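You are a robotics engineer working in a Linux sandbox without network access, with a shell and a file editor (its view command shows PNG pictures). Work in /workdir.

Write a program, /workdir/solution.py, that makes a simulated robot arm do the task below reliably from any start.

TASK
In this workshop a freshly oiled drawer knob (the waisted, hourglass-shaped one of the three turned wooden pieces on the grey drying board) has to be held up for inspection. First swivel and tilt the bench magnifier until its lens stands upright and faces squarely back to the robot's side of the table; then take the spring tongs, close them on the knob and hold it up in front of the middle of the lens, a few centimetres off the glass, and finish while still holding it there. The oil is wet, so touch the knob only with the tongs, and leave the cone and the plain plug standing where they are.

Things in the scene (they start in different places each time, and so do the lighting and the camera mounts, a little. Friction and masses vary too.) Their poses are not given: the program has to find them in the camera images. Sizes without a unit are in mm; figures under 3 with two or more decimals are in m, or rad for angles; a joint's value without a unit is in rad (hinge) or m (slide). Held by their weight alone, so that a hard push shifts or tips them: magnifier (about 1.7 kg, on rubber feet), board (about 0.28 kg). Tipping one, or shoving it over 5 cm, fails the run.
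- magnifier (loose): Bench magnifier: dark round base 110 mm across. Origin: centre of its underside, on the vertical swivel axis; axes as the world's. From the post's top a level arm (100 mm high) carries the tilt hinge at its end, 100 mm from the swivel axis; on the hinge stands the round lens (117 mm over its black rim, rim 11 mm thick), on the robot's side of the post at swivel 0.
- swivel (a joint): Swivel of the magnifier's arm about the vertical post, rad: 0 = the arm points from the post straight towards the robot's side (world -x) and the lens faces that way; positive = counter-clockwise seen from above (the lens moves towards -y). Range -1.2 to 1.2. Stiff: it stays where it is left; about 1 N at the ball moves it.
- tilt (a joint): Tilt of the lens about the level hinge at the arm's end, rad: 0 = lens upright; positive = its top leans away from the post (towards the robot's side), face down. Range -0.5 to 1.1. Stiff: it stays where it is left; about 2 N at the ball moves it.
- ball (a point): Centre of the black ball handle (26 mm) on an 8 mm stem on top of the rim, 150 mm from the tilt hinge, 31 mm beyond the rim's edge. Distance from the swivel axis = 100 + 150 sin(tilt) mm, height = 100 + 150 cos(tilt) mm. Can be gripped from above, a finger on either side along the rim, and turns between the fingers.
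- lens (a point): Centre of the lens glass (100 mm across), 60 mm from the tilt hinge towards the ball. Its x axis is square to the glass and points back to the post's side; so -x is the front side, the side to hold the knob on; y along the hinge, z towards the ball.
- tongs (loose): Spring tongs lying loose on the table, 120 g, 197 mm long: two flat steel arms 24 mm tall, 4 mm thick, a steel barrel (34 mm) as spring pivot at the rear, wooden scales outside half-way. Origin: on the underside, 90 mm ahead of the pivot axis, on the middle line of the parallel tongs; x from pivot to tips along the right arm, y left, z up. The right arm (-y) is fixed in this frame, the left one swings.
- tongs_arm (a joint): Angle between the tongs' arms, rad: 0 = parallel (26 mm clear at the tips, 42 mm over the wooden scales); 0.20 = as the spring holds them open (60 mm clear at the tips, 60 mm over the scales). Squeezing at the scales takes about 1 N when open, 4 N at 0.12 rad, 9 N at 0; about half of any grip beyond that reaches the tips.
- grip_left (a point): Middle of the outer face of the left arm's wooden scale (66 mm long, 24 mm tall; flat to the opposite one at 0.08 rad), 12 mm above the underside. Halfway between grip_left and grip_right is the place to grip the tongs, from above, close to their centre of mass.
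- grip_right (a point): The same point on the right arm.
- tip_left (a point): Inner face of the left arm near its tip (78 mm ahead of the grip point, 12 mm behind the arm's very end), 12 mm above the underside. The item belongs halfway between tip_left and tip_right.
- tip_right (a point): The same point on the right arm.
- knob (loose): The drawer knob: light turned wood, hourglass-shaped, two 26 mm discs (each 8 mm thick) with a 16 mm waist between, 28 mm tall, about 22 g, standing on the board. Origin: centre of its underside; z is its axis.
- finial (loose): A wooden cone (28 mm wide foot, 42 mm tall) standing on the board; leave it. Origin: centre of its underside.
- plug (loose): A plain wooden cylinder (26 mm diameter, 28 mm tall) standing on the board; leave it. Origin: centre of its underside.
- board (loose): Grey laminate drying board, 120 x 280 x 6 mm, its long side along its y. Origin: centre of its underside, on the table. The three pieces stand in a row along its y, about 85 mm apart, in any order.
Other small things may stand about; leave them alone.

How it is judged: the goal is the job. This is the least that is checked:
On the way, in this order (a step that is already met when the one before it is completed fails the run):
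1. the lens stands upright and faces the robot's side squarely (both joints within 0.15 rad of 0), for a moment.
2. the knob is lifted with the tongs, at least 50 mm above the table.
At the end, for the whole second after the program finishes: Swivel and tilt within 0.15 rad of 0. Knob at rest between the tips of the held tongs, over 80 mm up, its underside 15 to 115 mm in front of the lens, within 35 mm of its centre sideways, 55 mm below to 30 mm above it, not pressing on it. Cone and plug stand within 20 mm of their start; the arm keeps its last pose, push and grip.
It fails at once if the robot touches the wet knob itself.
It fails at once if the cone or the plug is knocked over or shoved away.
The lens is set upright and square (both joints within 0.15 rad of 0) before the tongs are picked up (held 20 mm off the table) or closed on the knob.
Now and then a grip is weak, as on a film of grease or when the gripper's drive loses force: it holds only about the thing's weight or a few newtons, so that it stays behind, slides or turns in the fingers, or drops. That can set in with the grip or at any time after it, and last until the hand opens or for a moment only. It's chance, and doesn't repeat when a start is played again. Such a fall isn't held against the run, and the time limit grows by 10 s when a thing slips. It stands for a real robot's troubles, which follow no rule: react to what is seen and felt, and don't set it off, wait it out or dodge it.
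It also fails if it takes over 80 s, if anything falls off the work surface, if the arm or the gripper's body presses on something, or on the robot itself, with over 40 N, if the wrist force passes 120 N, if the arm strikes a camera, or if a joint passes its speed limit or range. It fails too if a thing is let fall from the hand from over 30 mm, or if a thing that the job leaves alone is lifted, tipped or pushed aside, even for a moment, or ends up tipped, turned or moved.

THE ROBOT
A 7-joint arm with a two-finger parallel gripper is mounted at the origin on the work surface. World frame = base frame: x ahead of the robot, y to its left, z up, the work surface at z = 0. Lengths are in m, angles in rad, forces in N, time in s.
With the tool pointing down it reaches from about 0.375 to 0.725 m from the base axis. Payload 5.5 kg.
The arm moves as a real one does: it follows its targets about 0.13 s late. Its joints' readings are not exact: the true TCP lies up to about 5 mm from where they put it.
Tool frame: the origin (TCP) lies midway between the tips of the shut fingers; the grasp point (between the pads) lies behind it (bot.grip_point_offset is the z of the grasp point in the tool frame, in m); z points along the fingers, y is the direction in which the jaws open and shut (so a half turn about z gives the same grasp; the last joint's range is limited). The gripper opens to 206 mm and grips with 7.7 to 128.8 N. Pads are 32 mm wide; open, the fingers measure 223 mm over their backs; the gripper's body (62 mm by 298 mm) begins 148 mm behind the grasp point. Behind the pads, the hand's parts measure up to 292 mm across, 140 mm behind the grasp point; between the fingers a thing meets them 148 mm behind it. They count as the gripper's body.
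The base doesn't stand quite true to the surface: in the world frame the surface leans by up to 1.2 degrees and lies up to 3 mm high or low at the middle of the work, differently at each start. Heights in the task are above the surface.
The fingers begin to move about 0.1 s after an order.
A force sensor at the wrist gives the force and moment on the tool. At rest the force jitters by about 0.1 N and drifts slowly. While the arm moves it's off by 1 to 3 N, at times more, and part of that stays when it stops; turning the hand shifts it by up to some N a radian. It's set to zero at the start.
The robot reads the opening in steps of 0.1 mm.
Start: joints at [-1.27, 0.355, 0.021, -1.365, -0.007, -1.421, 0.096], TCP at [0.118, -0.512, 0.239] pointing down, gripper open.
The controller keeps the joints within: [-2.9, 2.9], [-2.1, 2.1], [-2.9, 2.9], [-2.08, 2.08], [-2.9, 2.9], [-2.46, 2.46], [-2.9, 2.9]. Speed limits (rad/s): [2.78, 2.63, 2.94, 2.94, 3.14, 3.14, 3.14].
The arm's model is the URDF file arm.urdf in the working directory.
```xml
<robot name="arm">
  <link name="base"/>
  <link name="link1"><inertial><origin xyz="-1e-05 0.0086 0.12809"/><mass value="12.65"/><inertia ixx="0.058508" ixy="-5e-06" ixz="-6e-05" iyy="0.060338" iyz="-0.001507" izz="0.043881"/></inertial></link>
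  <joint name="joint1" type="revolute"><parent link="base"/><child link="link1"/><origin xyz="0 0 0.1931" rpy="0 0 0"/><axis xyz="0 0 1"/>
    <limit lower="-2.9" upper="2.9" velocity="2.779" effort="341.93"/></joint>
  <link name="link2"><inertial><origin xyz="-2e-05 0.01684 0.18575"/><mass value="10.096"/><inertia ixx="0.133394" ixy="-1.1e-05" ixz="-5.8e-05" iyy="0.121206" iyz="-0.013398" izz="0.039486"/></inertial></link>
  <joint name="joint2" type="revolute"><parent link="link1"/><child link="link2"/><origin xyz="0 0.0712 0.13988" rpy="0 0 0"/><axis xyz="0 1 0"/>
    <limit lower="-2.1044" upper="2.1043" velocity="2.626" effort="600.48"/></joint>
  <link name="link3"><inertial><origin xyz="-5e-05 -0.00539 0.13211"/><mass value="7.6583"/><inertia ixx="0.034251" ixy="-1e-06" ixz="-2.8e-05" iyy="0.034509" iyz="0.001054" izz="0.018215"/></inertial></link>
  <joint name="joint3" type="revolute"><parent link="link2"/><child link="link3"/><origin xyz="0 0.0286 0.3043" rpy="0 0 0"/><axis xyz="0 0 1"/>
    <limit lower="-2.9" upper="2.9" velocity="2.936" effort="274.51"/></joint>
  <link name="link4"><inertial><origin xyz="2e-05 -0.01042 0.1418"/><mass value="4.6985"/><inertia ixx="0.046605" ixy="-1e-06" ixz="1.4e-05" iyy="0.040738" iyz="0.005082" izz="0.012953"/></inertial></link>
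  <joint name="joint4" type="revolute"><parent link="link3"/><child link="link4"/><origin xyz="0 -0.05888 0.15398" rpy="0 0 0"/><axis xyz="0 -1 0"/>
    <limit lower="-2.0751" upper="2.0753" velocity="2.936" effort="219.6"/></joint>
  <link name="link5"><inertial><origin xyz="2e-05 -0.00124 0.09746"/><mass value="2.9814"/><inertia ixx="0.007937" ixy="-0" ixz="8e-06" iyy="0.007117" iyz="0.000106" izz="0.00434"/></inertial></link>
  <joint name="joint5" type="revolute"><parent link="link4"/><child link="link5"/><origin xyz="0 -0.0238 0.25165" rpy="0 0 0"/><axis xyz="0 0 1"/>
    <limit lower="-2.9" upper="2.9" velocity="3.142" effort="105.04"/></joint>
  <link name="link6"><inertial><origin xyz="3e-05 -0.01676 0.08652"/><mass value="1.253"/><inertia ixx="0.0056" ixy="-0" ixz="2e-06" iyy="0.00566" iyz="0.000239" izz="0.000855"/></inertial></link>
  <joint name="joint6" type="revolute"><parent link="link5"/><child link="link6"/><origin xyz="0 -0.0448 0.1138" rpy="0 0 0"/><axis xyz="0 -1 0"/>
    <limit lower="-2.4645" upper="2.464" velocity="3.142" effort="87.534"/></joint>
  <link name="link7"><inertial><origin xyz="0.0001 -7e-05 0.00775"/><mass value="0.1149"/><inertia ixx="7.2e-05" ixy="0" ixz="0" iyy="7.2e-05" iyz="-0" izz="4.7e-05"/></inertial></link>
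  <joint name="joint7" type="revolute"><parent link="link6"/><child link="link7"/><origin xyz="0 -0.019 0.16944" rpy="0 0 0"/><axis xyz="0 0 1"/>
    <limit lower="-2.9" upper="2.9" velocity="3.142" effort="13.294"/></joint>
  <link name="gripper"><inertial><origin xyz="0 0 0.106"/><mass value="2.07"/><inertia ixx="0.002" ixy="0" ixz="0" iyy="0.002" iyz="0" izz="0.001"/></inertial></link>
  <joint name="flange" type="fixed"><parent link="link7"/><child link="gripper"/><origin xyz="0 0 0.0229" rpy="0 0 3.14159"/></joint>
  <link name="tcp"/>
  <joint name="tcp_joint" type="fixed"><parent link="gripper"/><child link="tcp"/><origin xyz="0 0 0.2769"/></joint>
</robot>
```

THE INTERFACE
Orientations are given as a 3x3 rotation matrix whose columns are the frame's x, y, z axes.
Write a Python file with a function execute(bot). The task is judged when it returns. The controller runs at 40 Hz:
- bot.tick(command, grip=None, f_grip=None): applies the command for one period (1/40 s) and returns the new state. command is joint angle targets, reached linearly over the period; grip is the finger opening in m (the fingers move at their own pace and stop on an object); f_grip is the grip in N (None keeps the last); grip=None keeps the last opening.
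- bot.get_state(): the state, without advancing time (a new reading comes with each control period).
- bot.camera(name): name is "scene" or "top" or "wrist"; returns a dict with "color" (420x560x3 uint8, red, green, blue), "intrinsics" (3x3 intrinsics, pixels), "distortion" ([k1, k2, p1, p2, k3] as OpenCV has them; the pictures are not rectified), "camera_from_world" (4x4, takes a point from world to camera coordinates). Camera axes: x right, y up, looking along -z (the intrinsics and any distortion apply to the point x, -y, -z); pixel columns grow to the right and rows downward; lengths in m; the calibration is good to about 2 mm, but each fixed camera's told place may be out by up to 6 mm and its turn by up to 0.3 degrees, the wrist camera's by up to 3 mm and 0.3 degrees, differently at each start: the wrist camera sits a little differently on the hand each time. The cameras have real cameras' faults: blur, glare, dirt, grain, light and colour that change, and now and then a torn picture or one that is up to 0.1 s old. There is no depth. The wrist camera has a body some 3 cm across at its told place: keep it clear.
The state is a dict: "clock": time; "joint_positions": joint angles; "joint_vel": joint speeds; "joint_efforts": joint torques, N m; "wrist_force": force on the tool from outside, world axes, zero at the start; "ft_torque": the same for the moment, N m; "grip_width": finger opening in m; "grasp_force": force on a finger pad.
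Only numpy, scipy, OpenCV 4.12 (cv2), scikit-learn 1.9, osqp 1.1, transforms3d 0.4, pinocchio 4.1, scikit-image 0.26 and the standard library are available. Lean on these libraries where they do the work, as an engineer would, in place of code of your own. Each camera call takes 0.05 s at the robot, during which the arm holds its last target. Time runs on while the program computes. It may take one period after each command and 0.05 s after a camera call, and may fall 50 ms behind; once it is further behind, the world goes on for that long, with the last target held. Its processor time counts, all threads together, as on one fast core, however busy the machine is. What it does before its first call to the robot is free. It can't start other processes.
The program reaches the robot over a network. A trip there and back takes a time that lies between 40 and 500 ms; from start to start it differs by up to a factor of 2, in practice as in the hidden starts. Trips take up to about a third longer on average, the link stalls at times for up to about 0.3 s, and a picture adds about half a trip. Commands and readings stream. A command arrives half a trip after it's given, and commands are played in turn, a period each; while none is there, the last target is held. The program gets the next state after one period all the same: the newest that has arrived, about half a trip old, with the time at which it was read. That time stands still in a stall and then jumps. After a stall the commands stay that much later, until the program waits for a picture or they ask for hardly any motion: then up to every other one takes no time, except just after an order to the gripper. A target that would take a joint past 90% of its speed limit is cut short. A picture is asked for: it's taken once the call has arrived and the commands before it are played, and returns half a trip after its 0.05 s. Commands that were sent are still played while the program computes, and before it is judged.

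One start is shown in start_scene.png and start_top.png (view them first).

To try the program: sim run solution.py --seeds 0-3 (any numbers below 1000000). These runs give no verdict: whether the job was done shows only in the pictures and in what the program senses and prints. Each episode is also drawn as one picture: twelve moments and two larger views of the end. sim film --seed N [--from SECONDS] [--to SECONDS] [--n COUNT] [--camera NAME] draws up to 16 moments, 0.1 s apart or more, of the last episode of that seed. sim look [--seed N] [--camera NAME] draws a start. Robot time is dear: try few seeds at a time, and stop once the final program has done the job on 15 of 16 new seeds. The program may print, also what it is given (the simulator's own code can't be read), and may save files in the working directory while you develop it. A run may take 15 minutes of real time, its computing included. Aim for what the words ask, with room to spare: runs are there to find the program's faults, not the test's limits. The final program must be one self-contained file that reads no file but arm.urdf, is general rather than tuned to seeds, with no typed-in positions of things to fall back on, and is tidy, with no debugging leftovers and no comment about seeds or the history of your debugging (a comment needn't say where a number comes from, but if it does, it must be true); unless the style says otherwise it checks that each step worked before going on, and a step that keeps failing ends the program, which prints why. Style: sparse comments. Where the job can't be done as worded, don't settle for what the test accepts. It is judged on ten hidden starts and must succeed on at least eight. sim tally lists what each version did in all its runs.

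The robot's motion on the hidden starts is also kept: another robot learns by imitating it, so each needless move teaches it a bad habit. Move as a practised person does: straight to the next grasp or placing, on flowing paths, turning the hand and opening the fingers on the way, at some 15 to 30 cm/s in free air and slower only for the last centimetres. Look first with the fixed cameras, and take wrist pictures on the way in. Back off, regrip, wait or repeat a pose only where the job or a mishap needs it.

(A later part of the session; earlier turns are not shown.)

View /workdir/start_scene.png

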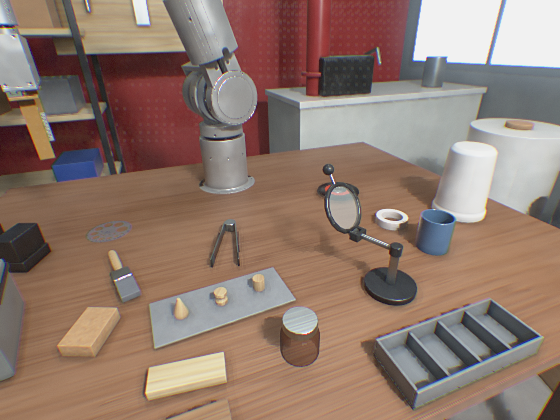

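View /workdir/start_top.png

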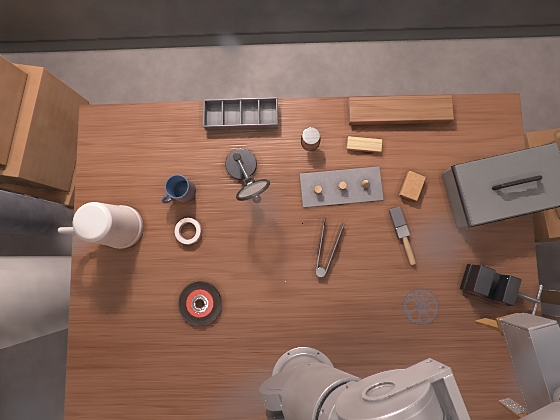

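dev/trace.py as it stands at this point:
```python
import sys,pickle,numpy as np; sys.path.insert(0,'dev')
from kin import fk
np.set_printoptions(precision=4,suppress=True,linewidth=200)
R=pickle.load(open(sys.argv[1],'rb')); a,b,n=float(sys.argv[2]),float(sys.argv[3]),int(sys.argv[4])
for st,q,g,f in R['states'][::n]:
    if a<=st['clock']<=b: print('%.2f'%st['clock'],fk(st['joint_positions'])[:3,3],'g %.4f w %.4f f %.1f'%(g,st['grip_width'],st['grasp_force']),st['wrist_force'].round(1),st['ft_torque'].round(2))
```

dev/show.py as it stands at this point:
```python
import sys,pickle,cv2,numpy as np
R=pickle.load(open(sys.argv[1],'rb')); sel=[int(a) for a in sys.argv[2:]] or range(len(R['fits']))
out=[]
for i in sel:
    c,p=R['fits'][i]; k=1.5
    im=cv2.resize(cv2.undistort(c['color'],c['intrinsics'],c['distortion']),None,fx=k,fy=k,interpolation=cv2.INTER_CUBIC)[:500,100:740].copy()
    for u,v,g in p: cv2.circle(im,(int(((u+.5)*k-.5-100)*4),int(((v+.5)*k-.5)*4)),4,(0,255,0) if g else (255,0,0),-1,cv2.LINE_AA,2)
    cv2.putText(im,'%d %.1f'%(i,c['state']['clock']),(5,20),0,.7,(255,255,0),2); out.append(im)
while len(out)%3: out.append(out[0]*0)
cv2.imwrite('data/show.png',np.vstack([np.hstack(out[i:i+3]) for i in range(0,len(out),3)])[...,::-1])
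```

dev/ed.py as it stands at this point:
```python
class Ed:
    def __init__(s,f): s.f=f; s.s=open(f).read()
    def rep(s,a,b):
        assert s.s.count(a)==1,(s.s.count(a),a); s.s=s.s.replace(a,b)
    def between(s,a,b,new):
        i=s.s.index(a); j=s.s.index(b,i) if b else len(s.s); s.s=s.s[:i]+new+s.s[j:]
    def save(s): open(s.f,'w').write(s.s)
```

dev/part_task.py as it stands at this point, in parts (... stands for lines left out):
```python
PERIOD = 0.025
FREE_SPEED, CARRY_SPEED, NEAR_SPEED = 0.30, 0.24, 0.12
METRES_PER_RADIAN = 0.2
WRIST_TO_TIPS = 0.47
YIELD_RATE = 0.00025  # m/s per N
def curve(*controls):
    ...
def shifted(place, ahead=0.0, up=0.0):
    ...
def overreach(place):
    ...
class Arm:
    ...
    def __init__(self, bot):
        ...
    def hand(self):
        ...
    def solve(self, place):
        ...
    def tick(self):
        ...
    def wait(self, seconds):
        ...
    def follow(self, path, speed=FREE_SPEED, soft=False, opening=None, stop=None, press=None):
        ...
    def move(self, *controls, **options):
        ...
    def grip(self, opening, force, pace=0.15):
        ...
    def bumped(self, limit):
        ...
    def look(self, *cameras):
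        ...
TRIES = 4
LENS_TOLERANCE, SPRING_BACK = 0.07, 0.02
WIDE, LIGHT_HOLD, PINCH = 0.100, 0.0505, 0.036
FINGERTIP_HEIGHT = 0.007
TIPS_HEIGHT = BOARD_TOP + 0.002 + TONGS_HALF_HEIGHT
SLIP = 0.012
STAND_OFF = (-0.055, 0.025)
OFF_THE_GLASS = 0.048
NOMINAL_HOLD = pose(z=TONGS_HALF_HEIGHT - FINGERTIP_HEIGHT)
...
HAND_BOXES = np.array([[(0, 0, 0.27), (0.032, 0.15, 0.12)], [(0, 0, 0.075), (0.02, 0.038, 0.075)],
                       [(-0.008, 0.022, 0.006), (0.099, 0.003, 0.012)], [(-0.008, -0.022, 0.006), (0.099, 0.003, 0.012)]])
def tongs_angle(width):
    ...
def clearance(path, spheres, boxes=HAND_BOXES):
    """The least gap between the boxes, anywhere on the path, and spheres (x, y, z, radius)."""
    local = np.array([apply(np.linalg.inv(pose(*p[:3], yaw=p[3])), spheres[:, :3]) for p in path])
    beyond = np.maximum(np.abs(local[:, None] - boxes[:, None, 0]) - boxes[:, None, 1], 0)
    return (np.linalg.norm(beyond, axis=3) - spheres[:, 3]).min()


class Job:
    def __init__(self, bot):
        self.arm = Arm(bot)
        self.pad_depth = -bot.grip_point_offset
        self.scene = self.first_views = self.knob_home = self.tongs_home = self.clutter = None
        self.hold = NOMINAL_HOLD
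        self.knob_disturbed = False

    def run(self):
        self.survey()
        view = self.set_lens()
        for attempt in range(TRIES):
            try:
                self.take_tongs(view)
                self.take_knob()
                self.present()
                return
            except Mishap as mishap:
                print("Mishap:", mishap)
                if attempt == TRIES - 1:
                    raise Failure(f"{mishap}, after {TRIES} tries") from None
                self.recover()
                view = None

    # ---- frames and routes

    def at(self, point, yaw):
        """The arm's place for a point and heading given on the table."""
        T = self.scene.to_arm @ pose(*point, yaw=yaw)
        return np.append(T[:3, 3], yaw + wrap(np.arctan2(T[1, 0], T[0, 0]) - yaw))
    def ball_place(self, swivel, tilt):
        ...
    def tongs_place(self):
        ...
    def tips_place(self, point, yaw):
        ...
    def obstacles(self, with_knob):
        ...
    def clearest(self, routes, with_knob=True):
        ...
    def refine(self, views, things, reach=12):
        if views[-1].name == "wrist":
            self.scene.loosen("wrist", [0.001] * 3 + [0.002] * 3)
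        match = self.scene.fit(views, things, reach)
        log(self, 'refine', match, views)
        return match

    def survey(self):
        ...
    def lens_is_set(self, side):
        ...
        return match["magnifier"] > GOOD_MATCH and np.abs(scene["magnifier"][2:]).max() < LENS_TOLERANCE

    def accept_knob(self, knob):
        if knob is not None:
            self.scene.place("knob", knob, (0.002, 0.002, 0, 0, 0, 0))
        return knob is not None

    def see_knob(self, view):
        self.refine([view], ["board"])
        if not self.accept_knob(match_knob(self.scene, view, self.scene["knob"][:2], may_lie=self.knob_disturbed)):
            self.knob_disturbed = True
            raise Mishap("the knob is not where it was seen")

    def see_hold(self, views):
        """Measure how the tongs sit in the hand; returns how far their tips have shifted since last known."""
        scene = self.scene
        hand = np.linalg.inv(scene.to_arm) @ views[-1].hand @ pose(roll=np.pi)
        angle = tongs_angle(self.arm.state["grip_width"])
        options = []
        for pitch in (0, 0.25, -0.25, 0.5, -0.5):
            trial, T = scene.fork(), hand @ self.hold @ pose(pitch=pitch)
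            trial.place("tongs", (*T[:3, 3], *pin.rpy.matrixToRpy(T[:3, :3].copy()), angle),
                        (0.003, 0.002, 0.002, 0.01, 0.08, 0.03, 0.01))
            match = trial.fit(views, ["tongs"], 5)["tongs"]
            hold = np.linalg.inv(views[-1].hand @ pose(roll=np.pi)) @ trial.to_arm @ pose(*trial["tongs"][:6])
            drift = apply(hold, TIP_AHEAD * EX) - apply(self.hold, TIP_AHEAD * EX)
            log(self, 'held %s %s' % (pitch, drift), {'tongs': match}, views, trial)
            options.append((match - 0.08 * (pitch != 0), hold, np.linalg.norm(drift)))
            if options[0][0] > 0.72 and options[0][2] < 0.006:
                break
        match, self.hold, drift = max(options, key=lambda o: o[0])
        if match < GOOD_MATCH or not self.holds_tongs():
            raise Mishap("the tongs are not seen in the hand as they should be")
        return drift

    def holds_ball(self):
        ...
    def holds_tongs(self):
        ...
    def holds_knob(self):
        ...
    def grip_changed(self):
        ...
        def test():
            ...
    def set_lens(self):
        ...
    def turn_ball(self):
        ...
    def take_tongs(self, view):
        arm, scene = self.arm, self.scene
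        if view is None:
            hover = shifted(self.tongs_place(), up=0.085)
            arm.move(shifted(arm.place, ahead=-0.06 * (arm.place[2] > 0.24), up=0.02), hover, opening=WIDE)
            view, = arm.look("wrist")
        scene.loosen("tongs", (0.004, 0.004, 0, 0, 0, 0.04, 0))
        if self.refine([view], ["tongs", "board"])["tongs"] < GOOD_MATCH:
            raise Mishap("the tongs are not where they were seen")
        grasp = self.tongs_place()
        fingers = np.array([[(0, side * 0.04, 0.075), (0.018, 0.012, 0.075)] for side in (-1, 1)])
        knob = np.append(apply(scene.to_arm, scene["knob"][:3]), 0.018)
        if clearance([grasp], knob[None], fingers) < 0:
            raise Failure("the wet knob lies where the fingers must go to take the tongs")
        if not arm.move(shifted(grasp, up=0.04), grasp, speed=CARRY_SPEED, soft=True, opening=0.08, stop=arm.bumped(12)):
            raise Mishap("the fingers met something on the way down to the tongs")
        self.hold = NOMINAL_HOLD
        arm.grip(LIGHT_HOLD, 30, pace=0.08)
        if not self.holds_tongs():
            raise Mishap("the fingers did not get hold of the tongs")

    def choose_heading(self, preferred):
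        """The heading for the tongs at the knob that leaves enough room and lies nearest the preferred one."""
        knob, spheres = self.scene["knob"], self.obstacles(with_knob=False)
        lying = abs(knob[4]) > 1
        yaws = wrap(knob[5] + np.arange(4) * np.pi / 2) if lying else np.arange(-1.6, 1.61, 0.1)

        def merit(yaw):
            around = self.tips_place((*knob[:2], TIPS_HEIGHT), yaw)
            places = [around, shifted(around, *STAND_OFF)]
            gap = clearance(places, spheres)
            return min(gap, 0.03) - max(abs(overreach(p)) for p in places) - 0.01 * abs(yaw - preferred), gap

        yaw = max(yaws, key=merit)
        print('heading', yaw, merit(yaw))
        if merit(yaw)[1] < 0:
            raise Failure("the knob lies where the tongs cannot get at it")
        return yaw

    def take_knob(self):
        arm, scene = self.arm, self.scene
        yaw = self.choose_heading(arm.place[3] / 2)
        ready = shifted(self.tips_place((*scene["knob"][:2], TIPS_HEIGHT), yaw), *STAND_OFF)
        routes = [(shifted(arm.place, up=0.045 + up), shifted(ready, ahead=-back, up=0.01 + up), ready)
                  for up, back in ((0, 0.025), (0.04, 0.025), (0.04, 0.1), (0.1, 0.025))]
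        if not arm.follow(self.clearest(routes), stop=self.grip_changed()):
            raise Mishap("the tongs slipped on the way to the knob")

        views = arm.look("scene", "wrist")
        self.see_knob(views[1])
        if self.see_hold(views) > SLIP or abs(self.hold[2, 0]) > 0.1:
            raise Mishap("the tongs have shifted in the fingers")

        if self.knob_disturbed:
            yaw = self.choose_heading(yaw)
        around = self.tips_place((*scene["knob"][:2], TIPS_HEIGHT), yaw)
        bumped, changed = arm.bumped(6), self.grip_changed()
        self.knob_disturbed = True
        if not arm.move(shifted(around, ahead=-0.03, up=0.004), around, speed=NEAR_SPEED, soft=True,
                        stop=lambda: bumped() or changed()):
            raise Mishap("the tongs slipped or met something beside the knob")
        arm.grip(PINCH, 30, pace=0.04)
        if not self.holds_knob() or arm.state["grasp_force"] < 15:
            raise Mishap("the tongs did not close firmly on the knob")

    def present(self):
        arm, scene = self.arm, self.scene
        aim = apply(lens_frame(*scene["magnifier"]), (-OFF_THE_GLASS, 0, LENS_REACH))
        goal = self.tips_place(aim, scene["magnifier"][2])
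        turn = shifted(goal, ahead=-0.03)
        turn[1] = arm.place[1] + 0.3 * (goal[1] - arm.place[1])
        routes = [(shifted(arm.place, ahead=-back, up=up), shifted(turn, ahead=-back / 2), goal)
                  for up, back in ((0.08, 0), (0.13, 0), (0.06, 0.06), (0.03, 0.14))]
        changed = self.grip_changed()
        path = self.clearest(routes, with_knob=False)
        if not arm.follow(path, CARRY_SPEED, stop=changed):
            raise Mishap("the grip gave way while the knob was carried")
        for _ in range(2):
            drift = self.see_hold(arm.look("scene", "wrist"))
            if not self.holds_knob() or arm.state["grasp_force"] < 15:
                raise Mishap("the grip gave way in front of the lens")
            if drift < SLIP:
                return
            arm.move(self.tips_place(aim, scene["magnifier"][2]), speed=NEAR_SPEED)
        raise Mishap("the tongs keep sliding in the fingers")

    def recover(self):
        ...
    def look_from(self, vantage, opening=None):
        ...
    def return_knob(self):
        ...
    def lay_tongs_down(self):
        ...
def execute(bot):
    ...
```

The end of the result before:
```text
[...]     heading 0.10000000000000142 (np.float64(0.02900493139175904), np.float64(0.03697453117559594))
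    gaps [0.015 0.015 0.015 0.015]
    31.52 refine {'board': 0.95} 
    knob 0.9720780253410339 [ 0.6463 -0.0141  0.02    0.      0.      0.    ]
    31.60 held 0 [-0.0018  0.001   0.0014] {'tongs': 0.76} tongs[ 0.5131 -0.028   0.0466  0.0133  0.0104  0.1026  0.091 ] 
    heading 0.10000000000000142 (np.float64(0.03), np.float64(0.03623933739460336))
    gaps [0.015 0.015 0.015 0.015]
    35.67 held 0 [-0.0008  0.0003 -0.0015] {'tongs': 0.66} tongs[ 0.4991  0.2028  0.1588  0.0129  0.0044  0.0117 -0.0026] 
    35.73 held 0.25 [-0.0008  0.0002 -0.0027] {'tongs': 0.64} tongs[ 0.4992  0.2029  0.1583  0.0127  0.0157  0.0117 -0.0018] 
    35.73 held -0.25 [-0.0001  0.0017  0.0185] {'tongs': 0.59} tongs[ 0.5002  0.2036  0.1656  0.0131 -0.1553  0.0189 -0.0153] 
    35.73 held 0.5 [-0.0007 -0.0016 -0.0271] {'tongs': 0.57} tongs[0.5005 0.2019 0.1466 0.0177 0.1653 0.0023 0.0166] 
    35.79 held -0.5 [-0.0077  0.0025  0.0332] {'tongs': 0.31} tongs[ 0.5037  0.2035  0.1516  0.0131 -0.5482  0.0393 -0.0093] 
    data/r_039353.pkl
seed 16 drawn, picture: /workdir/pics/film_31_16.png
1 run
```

```bash
cd /workdir; python3 dev/trace.py data/r_024804.pkl 24.2 26.3 3 | cut -c1-110; python3 - <<'E'
import pickle
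R=pickle.load(open('data/r_024804.pkl','rb'))
print([(i,c['name'],round(c['state']['clock'],1)) for i,(c,p) in enumerate(R['fits'])][:32])
E
python3 dev/show.py data/r_024804.pkl 4 6 7
```

View /workdir/data/show.png

```text
24.23 [ 0.5236 -0.203   0.037 ] g 0.0505 w 0.0506 f 5.3 [-0.2  0.  -0.8] [ 0.01 -0.03 -0.  ]
24.29 [ 0.5237 -0.2027  0.037 ] g 0.0505 w 0.0506 f 5.3 [-0.3  0.  -0.8] [ 0.02 -0.02  0.  ]
24.38 [ 0.5238 -0.2024  0.037 ] g 0.0505 w 0.0506 f 5.3 [-0.4  0.1 -0.8] [ 0.02 -0.02  0.01]
24.44 [ 0.5239 -0.2023  0.037 ] g 0.0505 w 0.0506 f 5.3 [-0.2  0.1 -0.8] [ 0.02 -0.03  0.  ]
24.53 [ 0.5239 -0.2021  0.037 ] g 0.0505 w 0.0506 f 5.3 [-0.2 -0.1 -0.6] [ 0.01 -0.05  0.01]
24.60 [ 0.5238 -0.202   0.0363] g 0.0505 w 0.0506 f 5.3 [-0.1 -0.3 -0.3] [ 0.01 -0.03  0.01]
24.68 [ 0.5234 -0.2014  0.0341] g 0.0505 w 0.0506 f 5.3 [-0.4  0.  -0.7] [0.01 0.03 0.01]
24.76 [ 0.5242 -0.2011  0.0313] g 0.0505 w 0.0506 f 5.3 [-1.1  0.3 -1.1] [ 0.03  0.1  -0.  ]
24.82 [ 0.5275 -0.2013  0.0288] g 0.0505 w 0.0506 f 5.3 [-1.  -0.2 -1.1] [0.02 0.06 0.  ]
24.90 [ 0.5333 -0.2017  0.0257] g 0.0505 w 0.0506 f 5.3 [-0.4 -0.1 -0.6] [0.01 0.02 0.  ]
24.98 [ 0.5408 -0.202   0.0214] g 0.0505 w 0.0506 f 5.3 [-0.6  0.2 -0.7] [0.01 0.03 0.  ]
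25.06 [ 0.5485 -0.2022  0.017 ] g 0.0505 w 0.0506 f 5.3 [-0.5 -0.  -0.2] [0.01 0.02 0.01]
25.12 [ 0.5563 -0.2023  0.0132] g 0.0505 w 0.0506 f 5.3 [-0.5 -0.3 -1.3] [0.01 0.01 0.  ]
25.20 [ 0.5647 -0.2023  0.0096] g 0.0505 w 0.0506 f 5.3 [ 0.9 -0.2 -0.9] [-0.01 -0.13  0.01]
25.27 [ 0.5704 -0.2017  0.0072] g 0.0505 w 0.0506 f 5.3 [ 0.4  0.4 -1.3] [ 0.01 -0.06  0.  ]
25.36 [ 0.5753 -0.2012  0.0057] g 0.0505 w 0.0506 f 5.1 [-2.3 -0.4  6.8] [-0.07  0.66  0.03]
25.43 [ 0.5783 -0.2009  0.0054] g 0.0505 w 0.0506 f 4.9 [-3.2 -0.   9.5] [-0.01  0.83  0.03]
25.50 [ 0.5808 -0.2008  0.0053] g 0.0505 w 0.0506 f 4.7 [-2.6 -0.2  8.5] [0.02 0.67 0.02]
25.58 [ 0.583  -0.2007  0.0052] g 0.0505 w 0.0506 f 4.5 [-1.3 -0.3  5.3] [0.04 0.39 0.02]
25.66 [ 0.5837 -0.2007  0.0051] g 0.0505 w 0.0506 f 4.4 [-1.5 -0.5  5.2] [-0.05  0.38  0.03]
25.73 [ 0.5837 -0.2006  0.005 ] g 0.0505 w 0.0506 f 4.4 [-1.4 -1.1  6.5] [-0.23  0.26  0.03]
25.80 [ 0.5837 -0.2006  0.005 ] g 0.0505 w 0.0506 f 4.4 [-1.2 -1.2  6.7] [-0.25  0.22  0.02]
25.88 [ 0.5837 -0.2006  0.005 ] g 0.0505 w 0.0506 f 4.4 [-1.2 -1.2  6.5] [-0.25  0.22  0.03]
25.95 [ 0.5837 -0.2006  0.005 ] g 0.0505 w 0.0506 f 4.4 [-1.1 -1.1  6.5] [-0.24  0.23  0.03]
25.96 [ 0.5837 -0.2006  0.0051] g 0.0505 w 0.0506 f 4.4 [-1.2 -1.1  6.5] [-0.24  0.22  0.03]
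26.11 [ 0.5837 -0.2006  0.0051] g 0.0505 w 0.0506 f 4.4 [-1.1 -1.1  6.5] [-0.24  0.22  0.03]
26.18 [ 0.5837 -0.2006  0.005 ] g 0.0505 w 0.0506 f 4.4 [-1.2 -1.2  6.4] [-0.24  0.22  0.02]
26.26 [ 0.5836 -0.2006  0.0051] g 0.0505 w 0.0506 f 4.4 [ 0.8 -0.6  4.9] [-0.14 -0.36 -0.  ]
[(0, 'top', 0.2), (1, 'scene', 0.4), (2, 'wrist', 4.5), (3, 'scene', 10.4), (4, 'wrist', 10.6), (5, 'wrist', 14.6), (6, 'scene', 14.4), (7, 'wrist', 14.6), (8, 'scene', 14.4), (9, 'wrist', 14.6), (10, 'scene', 14.4), (11, 'wrist', 14.6), (12, 'scene', 14.4), (13, 'wrist', 14.6), (14, 'scene', 14.4), (15, 'wrist', 14.6), (16, 'scene', 18.9), (17, 'wrist', 19.1), (18, 'scene', 18.9), (19, 'wrist', 19.1), (20, 'wrist', 20.8), (21, 'wrist', 24.0), (22, 'scene', 23.8), (23, 'wrist', 24.0), (24, 'scene', 23.8), (25, 'wrist', 24.0), (26, 'scene', 23.8), (27, 'wrist', 24.0), (28, 'scene', 23.8), (29, 'wrist', 24.0), (30, 'scene', 23.8), (31, 'wrist', 24.0)]
```

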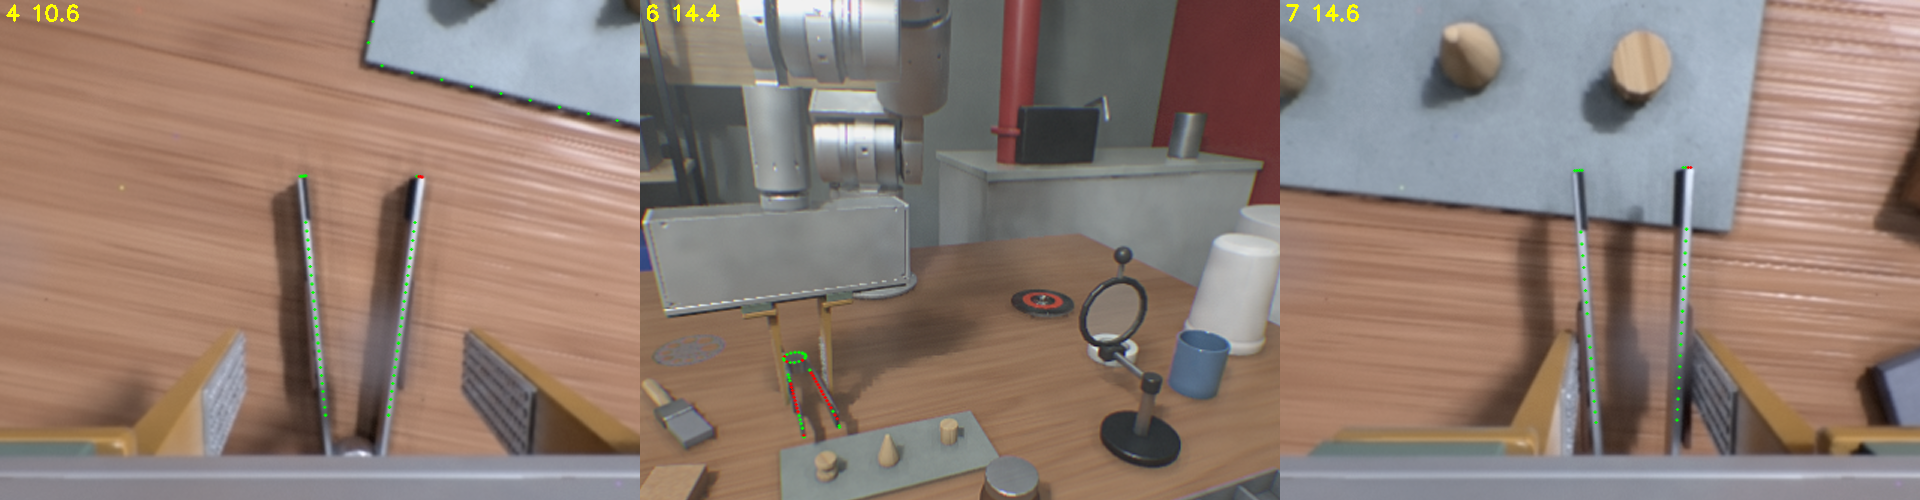

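```bash
cd /workdir; python3 - <<'E'
import sys; sys.path.insert(0,'dev')
from ed import Ed
e=Ed('dev/part_task.py')
e.rep('''        around = self.tips_place((*scene["knob"][:2], TIPS_HEIGHT), yaw)
        bumped''','''        room_for_barrel = np.clip(0.12 * self.hold[2, 0], 0, 0.005)
        around = self.tips_place((*scene["knob"][:2], TIPS_HEIGHT + room_for_barrel), yaw)
        bumped''')
e.rep('options[0][0] > 0.72 and options[0][2] < 0.006','options[0][0] > 0.65 and options[0][2] < 0.008')
e.between('        scene.loosen("tongs", (0.004','        grasp = self.tongs_place()','''        if not (self.see_tongs(view) or self.see_tongs(*arm.look("wrist"))):
            raise Mishap("the tongs are not where they were seen")
''')
e.between('        arm.grip(LIGHT_HOLD, 30, pace=0.08)\n        if not','    def choose_heading','''        for _ in range(2):
            if arm.grip(LIGHT_HOLD, 30, pace=0.08) < LIGHT_HOLD + 0.002 and self.holds_tongs():
                return
            arm.grip(0.08, 30)
        raise Mishap("the fingers did not get a firm hold of the tongs")

''')
e.between('    def see_knob','    def see_hold','''    def see_knob(self, view):
        self.refine([view], ["board"])
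        return self.accept_knob(match_knob(self.scene, view, self.scene["knob"][:2], may_lie=self.knob_disturbed))

    def see_tongs(self, view):
        self.scene.loosen("tongs", (0.004, 0.004, 0, 0, 0, 0.04, 0))
        return self.refine([view], ["tongs", "board"])["tongs"] > GOOD_MATCH

''')
e.rep('''        self.see_knob(views[1])
''','''        if not self.see_knob(views[1]):
            views = arm.look("scene", "wrist")
            if not self.see_knob(views[1]):
                self.knob_disturbed = True
                raise Mishap("the knob is not where it was seen")
''')
e.rep('''                self.present()
                return
''','''                self.present()
                return self.report()
''')
e.rep('''    # ---- frames and routes''','''    def report(self):
        arm, scene = self.arm, self.scene
        tips = apply(pose(*arm.place[:3], yaw=arm.place[3]) @ self.hold, TIP_AHEAD * EX)
        x, y, z = 1000 * (apply(np.linalg.inv(scene.to_arm @ lens_frame(*scene["magnifier"])), tips) - LENS_REACH * EZ)
        swivel, tilt = scene["magnifier"][2:]
        print(f"Done: swivel {swivel:+.2f}, tilt {tilt:+.2f}; knob held {-x:.0f} mm in front of the lens, "
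              f"{y:+.0f} mm to the side, {z:+.0f} mm above its centre")

    # ---- frames and routes''')
e.save()
E
cat > dev/build.py <<'E'
import re
s=open('dev/part_vision.py').read()+open('dev/part_task.py').read()
s=''.join(l for l in s.splitlines(True) if not re.match(r"\s*(log\(|print\('|self\.edges = )",l))
s=s.replace('''        match = self.scene.fit(views, things, reach)
        return match
''','''        return self.scene.fit(views, things, reach)
''')
open('solution.py','w').write(s)
E
python3 dev/build.py; python3 -m pyflakes solution.py 2>&1 | head; awk 'length>120{print FILENAME": "FNR": "length}' solution.py; cat solution.py | sed -n '400,900p'
```

```text
solution.py: 76: 121
solution.py: 302: 121
solution.py: 311: 121
solution.py: 324: 127
solution.py: 420: 127
solution.py: 484: 129
solution.py: 503: 122
solution.py: 508: 122
solution.py: 607: 123
solution.py: 637: 122
solution.py: 673: 122
solution.py: 874: 122
solution.py: 900: 121
solution.py: 990: 131
solution.py: 1003: 121
    scene.place("board", [*WORK_AREA[2 * i, 2 * j], yaws[k]], (0.01, 0.01, 0.1))


def search_tongs(scene, views):
    """Lay the tongs where two steel stripes run out from a grey disc."""
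    lines, barrel = 0, 0
    r = np.hypot(*stencil(0.036))
    for view in views:
        steel = plan_view(scene, view, "steel", TONGS_HALF_HEIGHT)
        lines = lines + np.clip(cv2.morphologyEx(steel, cv2.MORPH_TOPHAT, np.ones((9, 9), np.uint8)), 0, 0.35)
        grey = np.clip(plan_view(scene, view, "grey", 2 * TONGS_HALF_HEIGHT), 0, 0.3)
        barrel = barrel + contrast(grey, r < 0.016, (r > 0.022) & (r < 0.034))
    peaks = np.array(best_cells(barrel, 25))
    cells = (peaks[:, None] + np.mgrid[-1:2, -1:2].reshape(2, -1).T * 1.5).reshape(-1, 2).astype(np.float32)
    yaws, scores = np.arange(-np.pi, np.pi, 0.06), []
    length = np.linspace(0.04, 0.17, 8)[:, None]
    for side in (-1, 1):
        heading = yaws[:, None, None] + side * TONGS_OPEN / 2
        along = np.concatenate([np.cos(heading), np.sin(heading)], axis=2)
        across = along[..., ::-1] * (-side, side)
        on, inner, outer = (sample(lines, (cells[:, None, None] + np.float32((length * along + d * across) / CELL))[..., ::-1])
                            for d in (0.015, -0.003, 0.035))
        scores.append((on - np.maximum(inner, outer)).mean(axis=2))
    score = np.minimum(*scores) + 0.3 * np.repeat(barrel[tuple(peaks.T)], 9)[:, None]
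    i, k = np.unravel_index(score.argmax(), score.shape)
    x, y = WORK_AREA[0, 0] + CELL * cells[i] + PIVOT_BACK * np.array([np.cos(yaws[k]), np.sin(yaws[k])])
    scene.place("tongs", (x, y, TONGS_HALF_HEIGHT, 0, 0, yaws[k], TONGS_OPEN), (0.01, 0.01, 0, 0, 0, 0.1, 0.002))


def search_pieces(scene, top, side):
    """Find the three pieces on the board and tell them apart from the side; False if they look too much alike."""
    x, y, yaw = scene["board"]
    local = apply(np.linalg.inv(pose(x, y, yaw=yaw)), on_work_area(0))
    r = np.hypot(*stencil(0.028))
    height = BOARD_TOP + KNOB_HALF_HEIGHT
    score = contrast(sum(plan_view(scene, v, "wood", height) for v in (top, side)), r < 0.013, r > 0.02)
    spots = []
    for slot in (-0.085, 0, 0.085):
        near = (np.abs(local[..., 0]) < 0.035) & (np.abs(local[..., 1] - slot) < 0.03)
        spots.append(np.append(WORK_AREA[np.unravel_index(np.where(near, score, -9).argmax(), score.shape)], height))
    names = ("cone", "plug", "knob")

    def assign(places):
        for name, place in zip(names, places):
            n = len(scene[name])
            scene.place(name, [*place, 0, 0, 0][:n], (0.004, 0.004, 0, 0, 0, 0)[:n])

    assign(sorted(spots, key=lambda spot: piece_cues(scene, side, spot)[0]))
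    scene.fit([top, side], names, 2)
    spots = np.array([scene[name][:3] for name in names])
    shoulders, band = np.transpose([piece_cues(scene, side, spot) for spot in spots])
    assign(spots if band[2] > band[1] else spots[[0, 2, 1]])
    return shoulders[0] < 0.6 * shoulders[1:].min() and band[1:].max() > 2 * band[1:].min() + 0.02


def piece_cues(scene, view, centre):
    """How much wood there is at the piece's shoulders, and how strongly a waist bands its front."""
    eye = np.linalg.inv(scene.camera_from_table(view))[:3, 3]
    front = unit((eye - centre) * (1, 1, 0))
    across = np.cross(EZ, front)
    shoulders = [centre + KNOB_HALF_HEIGHT * EZ + s * across - d * front for s in (-0.009, 0.009) for d in (0, 0.005)]
    wood = sample(view.channels["wood"], scene.pixels(view, np.array([shoulders]))).mean()
    a = np.linspace(-0.7, 0.7, 7)[:, None]
    rows = np.linspace(-0.014, 0.009, 24)[:, None, None] * EZ
    face = centre + KNOB_RADIUS * (np.cos(a) * front + np.sin(a) * across) + rows
    profile = sample(view.channels["light"], scene.pixels(view, face)).mean(axis=1)
    troughs = np.maximum(np.minimum.accumulate(profile), np.minimum.accumulate(profile[::-1])[::-1])
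    return wood, (profile - troughs).max() / profile.mean()


def match_knob(scene, view, spot, may_lie=True):
    """The standing or lying pose near a spot whose silhouette matches the picture, or None."""
    floor = BOARD_TOP if on_board(scene, spot) else 0.0
    poses = [(floor + KNOB_HALF_HEIGHT, 0, 0, 0)]
    if may_lie:
        poses += [(floor + KNOB_RADIUS, 0, np.pi / 2, yaw) for yaw in np.arange(0, np.pi, np.pi / 18)]
    ring, options = circle(20)[0], []
    for knob in (np.array([*spot, *p]) for p in poses):
        centre, *beside = scene.pixels(view, knob[:3] + 0.001 * np.array([0 * EX, EX, EY]))
        per_metre = np.transpose(beside - centre) / 0.001
        half, slack = (int(size * np.linalg.norm(per_metre[:, 0])) for size in (0.023, 0.016))
        silhouette = np.zeros((2 * half + 1,) * 2, np.uint8)
        # Only surfaces that face upwards show the wood's full colour.
        lit, sides = (ring[ring[:, 0] < -0.3], 255) if knob[4] else (ring, 90)
        for shade, sections in ((sides, KNOB_HALF_PROFILE * (1, -1)), (sides, KNOB_HALF_PROFILE), (255, KNOB_HALF_PROFILE[-1:])):
            points = apply(pose(*knob), np.vstack([radius * lit + z * EZ for radius, z in sections]))
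            corners = np.rint((scene.pixels(view, points) - centre + half) * 16).astype(np.int32)
            cv2.fillConvexPoly(silhouette, cv2.convexHull(corners), shade, cv2.LINE_8, 4)
        patch = cv2.getRectSubPix(view.channels["knob"], (2 * (half + slack) + 1,) * 2, tuple(map(float, centre)))
        likeness = cv2.matchTemplate(patch, cv2.GaussianBlur(np.float32(silhouette), (0, 0), 1), cv2.TM_CCOEFF_NORMED)
        _, best, _, shift = cv2.minMaxLoc(likeness)
        knob[:2] += np.linalg.solve(per_metre, np.subtract(shift, slack))
        options.append((best, knob))
    best, knob = max(options, key=lambda o: o[0])
    return knob if best > GOOD_LIKENESS else None


def search_knob(scene, view, first_views, home):
    """Look for a dropped or nudged knob: a small spot of light wood where there was none, or at its old place."""
    layer = cv2.blur(plan_view(scene, view, "knob", 0.018), (4, 4))
    cells = np.float32(np.moveaxis(np.indices(layer.shape), 0, -1))
    ring = np.float32(0.028 / CELL * circle(12)[0][:, :2])
    score = layer - np.max([sample(layer, (cells + step)[..., ::-1]) for step in ring], axis=0)
    before = cv2.dilate(np.minimum(*(plan_view(scene, v, "pale", 0.015) for v in first_views)), np.ones((7, 7), np.uint8))
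    score -= 2 * before * (np.linalg.norm(WORK_AREA - home[:2], axis=2) > 0.04)
    for cell in best_cells(score, 5):
        if score[cell] > 0.1:
            knob = match_knob(scene, view, WORK_AREA[cell])
            if knob is not None and all(np.linalg.norm(knob[:2] - scene[other][:2]) > 0.02 for other in ("cone", "plug")):
                return knob
    return None


def on_board(scene, point, margin=0.0):
    x, y, yaw = scene["board"]
    local = (np.asarray(point)[..., :2] - (x, y)) @ pose(yaw=yaw)[:2, :2]
    return np.all(np.abs(local) < np.add((0.06, 0.14), margin), axis=-1)


def search_clutter(scene, views):
    """Spots on the table, away from the job's own things, where both fixed cameras show something other than wood."""
    grey, pale = (np.minimum(*(plan_view(scene, v, channel, 0.01) for v in views)) for channel in ("grey", "pale"))
    points = WORK_AREA[::3, ::3][cv2.blur(np.maximum(grey, pale), (3, 3))[::3, ::3] > 0.13]
    x, y, _, _, _, yaw, _ = scene["tongs"]
    by_tongs = np.all(np.abs((points - (x, y)) @ pose(yaw=yaw)[:2, :2]) < (0.125, 0.05), axis=1)
    by_magnifier = np.linalg.norm(points - scene["magnifier"][:2], axis=1) < 0.07
    return points[~(by_tongs | by_magnifier | on_board(scene, points, 0.015))]


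# ---------------------------------------------------------------- motion

PERIOD = 0.025
FREE_SPEED, CARRY_SPEED, NEAR_SPEED = 0.30, 0.24, 0.12
METRES_PER_RADIAN = 0.2
WRIST_TO_TIPS = 0.47
YIELD_RATE = 0.00025  # m/s per N


def curve(*controls):
    """A smooth path of (x, y, z, yaw) from the first control point to the last."""
    degree = min(3, len(controls) - 1)
    knots = np.r_[np.zeros(degree), np.linspace(0, 1, len(controls) - degree + 1), np.ones(degree)]
    return BSpline(knots, np.array(controls), degree)(np.linspace(0, 1, 200))


def shifted(place, ahead=0.0, up=0.0):
    return place + (ahead * np.cos(place[3]), ahead * np.sin(place[3]), up, 0)


def overreach(place):
    """How far a place lies outside (+) or inside (-) the ring that the upright hand reaches with ease."""
    heights, radius = (0, 0.1, 0.2, 0.32), np.hypot(*place[:2])
    inner, outer = (np.interp(place[2], heights, r) for r in ((0.419, 0.374, 0.29, 0.26), (0.785, 0.765, 0.725, 0.66)))
    return radius - np.clip(radius, inner, outer)


class Arm:
    """Moves the downward-pointing hand along paths of (x, y, z, yaw) of the fingertips."""

    def __init__(self, bot):
        self.bot = bot
        self.model = pin.buildModelFromUrdf("arm.urdf")
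        self.data = self.model.createData()
        self.tcp = self.model.getFrameId("tcp")
        self.state = bot.get_state()
        self.q = np.array(self.state["joint_positions"])
        T = self.hand()
        self.place = np.append(T[:3, 3], np.arctan2(T[1, 0], T[0, 0]))
        self.opening, self.force = self.state["grip_width"], None

    def hand(self):
        pin.framesForwardKinematics(self.model, self.data, np.asarray(self.state["joint_positions"]))
        return self.data.oMf[self.tcp].homogeneous.copy()

    def solve(self, place):
        """Joint angles for a place; beyond the upright hand's reach, the hand leans as little as it must."""
        goal, q = pose(*place[:3], roll=np.pi, yaw=place[3]), self.q.copy()
        lean = overreach(place) / WRIST_TO_TIPS * unit(np.cross(place[:3], EZ))
        goal[:3, :3] = pin.exp3(lean) @ goal[:3, :3]
        for _ in range(10):
            J = pin.computeFrameJacobian(self.model, self.data, q, self.tcp, pin.LOCAL_WORLD_ALIGNED)
            T = pin.updateFramePlacement(self.model, self.data, self.tcp)
            error = np.r_[goal[:3, 3] - T.translation, pin.log3(goal[:3, :3] @ T.rotation.T)]
            if np.abs(error).max() < 1e-6:
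                break
            q += np.linalg.solve(np.vstack([J, np.eye(7)[2]]), np.append(error, 0))
        if np.abs(error).max() > 1e-4 or np.any(np.abs(q) > self.model.upperPositionLimit - 0.02):
            raise Failure(f"the place {np.round(place, 3)} is out of reach")
        return q

    def tick(self):
        self.state = self.bot.tick(self.q, self.opening, self.force)

    def wait(self, seconds):
        for _ in range(round(seconds / PERIOD)):
            self.tick()

    def follow(self, path, speed=FREE_SPEED, soft=False, opening=None, stop=None, press=None):
        """Run along the path; brakes and returns False once stop() holds.

        soft slows the last centimetres; press is a downward force to keep up by yielding in height.
        """
        steps = np.linalg.norm(np.diff(path, axis=0) * (1, 1, 1, METRES_PER_RADIAN), axis=1)
        distance = np.append(0, np.cumsum(steps))
        length, along, v, acceleration = distance[-1], [0.0], 0.0, 2 * speed
        while along[-1] < length:
            left = length - along[-1]
            v = min(speed, v + acceleration * PERIOD, np.sqrt(2 * acceleration * left), 0.02 + 4 * left if soft else speed)
            along.append(min(length, along[-1] + v * PERIOD))
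        along = uniform_filter1d(np.pad(along, 4, "edge"), 9, mode="nearest")
        start, clock, rate, stopped, give = self.opening, 0.0, 1.0, False, 0.0
        while clock < len(along) - 1 and rate > 0:
            stopped = stopped or bool(stop and stop())
            rate -= stopped / 8
            clock += rate
            s = np.interp(clock, np.arange(len(along)), along)
            if press is not None:
                give += YIELD_RATE * PERIOD * np.clip(self.state["wrist_force"][2] - press, -10, 6)
            self.place = shifted(np.array([np.interp(s, distance, column) for column in path.T]), up=give)
            self.q = self.solve(self.place)
            if opening is not None:
                self.opening = start + (opening - start) * min(1, 2 * clock / len(along))
            self.tick()
        return not stopped

    def move(self, *controls, **options):
        return self.follow(curve(self.place, *controls), **options)

    def grip(self, opening, force, pace=0.15):
        """Bring the fingers to an opening, or to rest on something; returns the opening reached."""
        self.force = force
        start, still = self.state["grip_width"], []
        for self.opening in np.linspace(start, opening, 2 + int(abs(opening - start) / pace / PERIOD))[1:]:
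            self.tick()
        for _ in range(60):
            self.tick()
            width = self.state["grip_width"]
            if abs(width - opening) < 0.0005 or abs(self.state["grasp_force"] - force) < 0.05 * force and opening < start:
                break
            if not still or self.state["clock"] > still[-1][0]:
                still.append((self.state["clock"], width))
            if len(still) >= 4 and abs(width - still[-4][1]) < 0.0003 and abs(width - start) > 0.002:
                break
        return width

    def bumped(self, limit):
        """A test for the wrist force having changed by more than the limit from what it is now."""
        before = np.array(self.state["wrist_force"])
        return lambda: np.linalg.norm(self.state["wrist_force"] - before) > limit

    def look(self, *cameras):
        """Take pictures; the wrist camera goes last, so that the arm has come to rest by then."""
        if cameras == ("wrist",):
            self.wait(0.15)
        shots = [self.bot.camera(name) for name in cameras]
        self.state = self.bot.get_state()
        return [View(name, shot, self.hand(), self.state["grip_width"]) for name, shot in zip(cameras, shots)]


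# ---------------------------------------------------------------- the job

TRIES = 4
LENS_TOLERANCE, SPRING_BACK = 0.07, 0.02
WIDE, LIGHT_HOLD, PINCH = 0.100, 0.0505, 0.036
FINGERTIP_HEIGHT = 0.007
TIPS_HEIGHT = BOARD_TOP + 0.002 + TONGS_HALF_HEIGHT
SLIP = 0.012
STAND_OFF = (-0.055, 0.025)
OFF_THE_GLASS = 0.048
NOMINAL_HOLD = pose(z=TONGS_HALF_HEIGHT - FINGERTIP_HEIGHT)

# Boxes (centre, half size) about the fingertips, x ahead and z up: the gripper's body, the fingers, the held tongs.
HAND_BOXES = np.array([[(0, 0, 0.27), (0.032, 0.15, 0.12)], [(0, 0, 0.075), (0.02, 0.038, 0.075)],
                       [(-0.008, 0.022, 0.006), (0.099, 0.003, 0.012)], [(-0.008, -0.022, 0.006), (0.099, 0.003, 0.012)]])


def tongs_angle(width):
    """The angle between the arms when the pads are this far apart."""
    return np.interp(width, (0.031, 0.042, 0.0492, 0.061), (-0.15, 0, 0.08, 0.20))


def clearance(path, spheres, boxes=HAND_BOXES):
    """The least gap between the boxes, anywhere on the path, and spheres (x, y, z, radius)."""
    local = np.array([apply(np.linalg.inv(pose(*p[:3], yaw=p[3])), spheres[:, :3]) for p in path])
    beyond = np.maximum(np.abs(local[:, None] - boxes[:, None, 0]) - boxes[:, None, 1], 0)
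    return (np.linalg.norm(beyond, axis=3) - spheres[:, 3]).min()


class Job:
    def __init__(self, bot):
        self.arm = Arm(bot)
        self.pad_depth = -bot.grip_point_offset
        self.scene = self.first_views = self.knob_home = self.tongs_home = self.clutter = None
        self.hold = NOMINAL_HOLD
        self.knob_disturbed = False

    def run(self):
        self.survey()
        view = self.set_lens()
        for attempt in range(TRIES):
            try:
                self.take_tongs(view)
                self.take_knob()
                self.present()
                return self.report()
            except Mishap as mishap:
                print("Mishap:", mishap)
                if attempt == TRIES - 1:
                    raise Failure(f"{mishap}, after {TRIES} tries") from None
                self.recover()
                view = None

    def report(self):
        arm, scene = self.arm, self.scene
        tips = apply(pose(*arm.place[:3], yaw=arm.place[3]) @ self.hold, TIP_AHEAD * EX)
        x, y, z = 1000 * (apply(np.linalg.inv(scene.to_arm @ lens_frame(*scene["magnifier"])), tips) - LENS_REACH * EZ)
        swivel, tilt = scene["magnifier"][2:]
        print(f"Done: swivel {swivel:+.2f}, tilt {tilt:+.2f}; knob held {-x:.0f} mm in front of the lens, "
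              f"{y:+.0f} mm to the side, {z:+.0f} mm above its centre")

    # ---- frames and routes

    def at(self, point, yaw):
        """The arm's place for a point and heading given on the table."""
        T = self.scene.to_arm @ pose(*point, yaw=yaw)
        return np.append(T[:3, 3], yaw + wrap(np.arctan2(T[1, 0], T[0, 0]) - yaw))

    def ball_place(self, swivel, tilt):
        ball = apply(lens_frame(*self.scene["magnifier"][:2], swivel, tilt), BALL_REACH * EZ)
        return self.at(ball - self.pad_depth * EZ, swivel)

    def tongs_place(self):
        x, y, z, _, _, yaw, _ = self.scene["tongs"]
        return self.at((x, y, max(z - TONGS_HALF_HEIGHT, 0) + FINGERTIP_HEIGHT), wrap(yaw))

    def tips_place(self, point, yaw):
        """The arm's place that brings the middle of the held tongs' tips to a point, heading along yaw."""
        goal = self.at(point, yaw - np.arctan2(self.hold[1, 0], self.hold[0, 0]))
        return goal - np.append(apply(pose(yaw=goal[3]) @ self.hold, TIP_AHEAD * EX), 0)

    def obstacles(self, with_knob):
        scene = self.scene
        post, lens = np.append(scene["magnifier"][:2], 0), lens_frame(*scene["magnifier"])
        groups = [(apply(lens, 0.0535 * circle(16, EY, EZ)[0] + LENS_REACH * EZ), 0.008),
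                  (apply(lens, [LENS_REACH * EZ, BALL_REACH * EZ]), 0.013),
                  (np.linspace(lens[:3, 3], post + HINGE * EZ, 5), 0.016),
                  (np.linspace(post, post + HINGE * EZ, 5), 0.014),
                  (post + 0.043 * circle(16)[0] + 0.006 * EZ, 0.012),
                  ([scene["plug"], scene["cone"], scene["cone"] + 0.014 * EZ], 0.016)]
        if with_knob:
            groups.append(([scene["knob"][:3]], KNOB_RADIUS))
        if self.knob_disturbed:
            groups.append((np.c_[self.clutter, np.full(len(self.clutter), 0.015)], 0.006))
        return np.vstack([np.c_[apply(scene.to_arm, points), np.full(len(points), r)] for points, r in groups])

    def clearest(self, routes, with_knob=True):
        """The first of the routes that has room to spare, or else the roomiest."""
        spheres = self.obstacles(with_knob)
        paths = [curve(self.arm.place, *route) for route in routes]
        gaps = np.array([min(clearance(path[5::8], spheres), 0.015) for path in paths])
        return paths[np.argmax(gaps > gaps.max() - 0.002)]

    # ---- looking

    def refine(self, views, things, reach=12):
        if views[-1].name == "wrist":
            self.scene.loosen("wrist", [0.001] * 3 + [0.002] * 3)
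        return self.scene.fit(views, things, reach)

    def survey(self):
        for _ in range(TRIES):
            scene = self.scene = Scene()
            views = self.first_views = self.arm.look("top", "scene")
            search_magnifier(scene, views)
            search_board(scene, views)
            search_tongs(scene, views)
            match = scene.fit(views, ["magnifier", "board", "tongs"], 4)
            told_apart = search_pieces(scene, *views)
            if told_apart and min(match.values()) > GOOD_MATCH:
                scene.to_arm = scene.table_frame(scene["table"])
                self.knob_home, self.tongs_home = scene["knob"], scene["tongs"]
                self.clutter = search_clutter(scene, views)
                return
        raise Failure(f"the {min(match, key=match.get) if told_apart else 'knob'} cannot be made out")

    def lens_is_set(self, side):
        scene = self.scene
        x, y = scene["magnifier"][:2]
        scene.place("magnifier", (x, y, *search_lens(scene, [side], x, y)[1]), (0.002, 0.002, 0.1, 0.1))
        match = self.refine([side], ["magnifier", "board"], 4)
        return match["magnifier"] > GOOD_MATCH and np.abs(scene["magnifier"][2:]).max() < LENS_TOLERANCE

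    def accept_knob(self, knob):
        if knob is not None:
            self.scene.place("knob", knob, (0.002, 0.002, 0, 0, 0, 0))
        return knob is not None

    def see_knob(self, view):
        self.refine([view], ["board"])
        return self.accept_knob(match_knob(self.scene, view, self.scene["knob"][:2], may_lie=self.knob_disturbed))

    def see_tongs(self, view):
        self.scene.loosen("tongs", (0.004, 0.004, 0, 0, 0, 0.04, 0))
        return self.refine([view], ["tongs", "board"])["tongs"] > GOOD_MATCH

    def see_hold(self, views):
        """Measure how the tongs sit in the hand; returns how far their tips have shifted since last known."""
        scene = self.scene
        hand = np.linalg.inv(scene.to_arm) @ views[-1].hand @ pose(roll=np.pi)
        angle = tongs_angle(self.arm.state["grip_width"])
        options = []
        for pitch in (0, 0.25, -0.25, 0.5, -0.5):
            trial, T = scene.fork(), hand @ self.hold @ pose(pitch=pitch)
            trial.place("tongs", (*T[:3, 3], *pin.rpy.matrixToRpy(T[:3, :3].copy()), angle),
                        (0.003, 0.002, 0.002, 0.01, 0.08, 0.03, 0.01))
            match = trial.fit(views, ["tongs"], 5)["tongs"]
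            hold = np.linalg.inv(views[-1].hand @ pose(roll=np.pi)) @ trial.to_arm @ pose(*trial["tongs"][:6])
            drift = apply(hold, TIP_AHEAD * EX) - apply(self.hold, TIP_AHEAD * EX)
            options.append((match - 0.08 * (pitch != 0), hold, np.linalg.norm(drift)))
            if options[0][0] > 0.65 and options[0][2] < 0.008:
                break
        match, self.hold, drift = max(options, key=lambda o: o[0])
        if match < GOOD_MATCH or not self.holds_tongs():
            raise Mishap("the tongs are not seen in the hand as they should be")
        return drift

    def holds_ball(self):
        return 0.02 < self.arm.state["grip_width"] < 0.03

    def holds_tongs(self):
        return self.arm.state["grasp_force"] > 0.5 and self.arm.state["grip_width"] > PINCH - 0.002

    def holds_knob(self):
        """Only the knob between the tips can stop the pinching fingers at this width."""
        return self.arm.opening == PINCH and self.holds_tongs() and 0.0395 < self.arm.state["grip_width"] < 0.0465

    def grip_changed(self):
        """A test for the fingers having closed, given way or lost their load for several readings in a row."""
        width, readings = self.arm.state["grip_width"], {}

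        def test():
            state = self.arm.state
            readings[state["clock"]] = abs(state["grip_width"] - width) > 0.002 or not self.holds_tongs()
            return sum(list(readings.values())[-3:]) == 3
        return test

    # ---- the steps

    def set_lens(self):
        """Turn the lens by its ball; returns a wrist view of the tongs if the hand has already moved over them."""
        arm, scene = self.arm, self.scene
        for _ in range(TRIES):
            hover = shifted(self.ball_place(*scene["magnifier"][2:]), up=0.05)
            middle = (arm.place + hover) / 2
            middle[2] = hover[2] + 0.02
            arm.move(middle, hover, opening=0.07)
            scene.loosen("magnifier", (0.0005, 0.0005, 0.005, 0.005))
            match = self.refine(arm.look("wrist"), ["magnifier", "board"])
            turned = match["magnifier"] > 0.35 and self.turn_ball()
            view = None
            if turned:
                hover = shifted(self.tongs_place(), up=0.085)
                arm.move(shifted(arm.place, ahead=-0.08, up=0.02), shifted(hover, up=0.07), hover, opening=WIDE)
                side, view = arm.look("scene", "wrist")
            else:
                arm.move(shifted(arm.place, up=max(hover[2] - arm.place[2], 0.03)), opening=0.07)
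                side, = arm.look("scene")
            if self.lens_is_set(side):
                return view
        raise Failure("the lens cannot be set upright and square")

    def turn_ball(self):
        arm, angles = self.arm, self.scene["magnifier"][2:]
        grasp = self.ball_place(*angles)
        if not arm.move(shifted(grasp, up=0.025), grasp, speed=CARRY_SPEED, soft=True, opening=0.05, stop=arm.bumped(12)):
            return False
        unloaded = arm.state["wrist_force"][2]
        arm.grip(0.015, 9)
        turned = self.holds_ball()
        if turned:
            arc = np.array([self.ball_place(*a) for a in np.linspace(angles, -SPRING_BACK * np.sign(angles), 100)])
            # A light downward press keeps the base on its feet; a pull would let it walk and turn unseen.
            turned = arm.follow(arc, NEAR_SPEED, soft=True, press=unloaded + 5, stop=lambda: not self.holds_ball())
        arm.opening = 0.06
        arm.wait(0.2)
        return turned

    def take_tongs(self, view):
        arm, scene = self.arm, self.scene
        if view is None:
            hover = shifted(self.tongs_place(), up=0.085)
            arm.move(shifted(arm.place, ahead=-0.06 * (arm.place[2] > 0.24), up=0.02), hover, opening=WIDE)
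            view, = arm.look("wrist")
        if not (self.see_tongs(view) or self.see_tongs(*arm.look("wrist"))):
            raise Mishap("the tongs are not where they were seen")
        grasp = self.tongs_place()
        fingers = np.array([[(0, side * 0.04, 0.075), (0.018, 0.012, 0.075)] for side in (-1, 1)])
        knob = np.append(apply(scene.to_arm, scene["knob"][:3]), 0.018)
        if clearance([grasp], knob[None], fingers) < 0:
            raise Failure("the wet knob lies where the fingers must go to take the tongs")
        if not arm.move(shifted(grasp, up=0.04), grasp, speed=CARRY_SPEED, soft=True, opening=0.08, stop=arm.bumped(12)):
```

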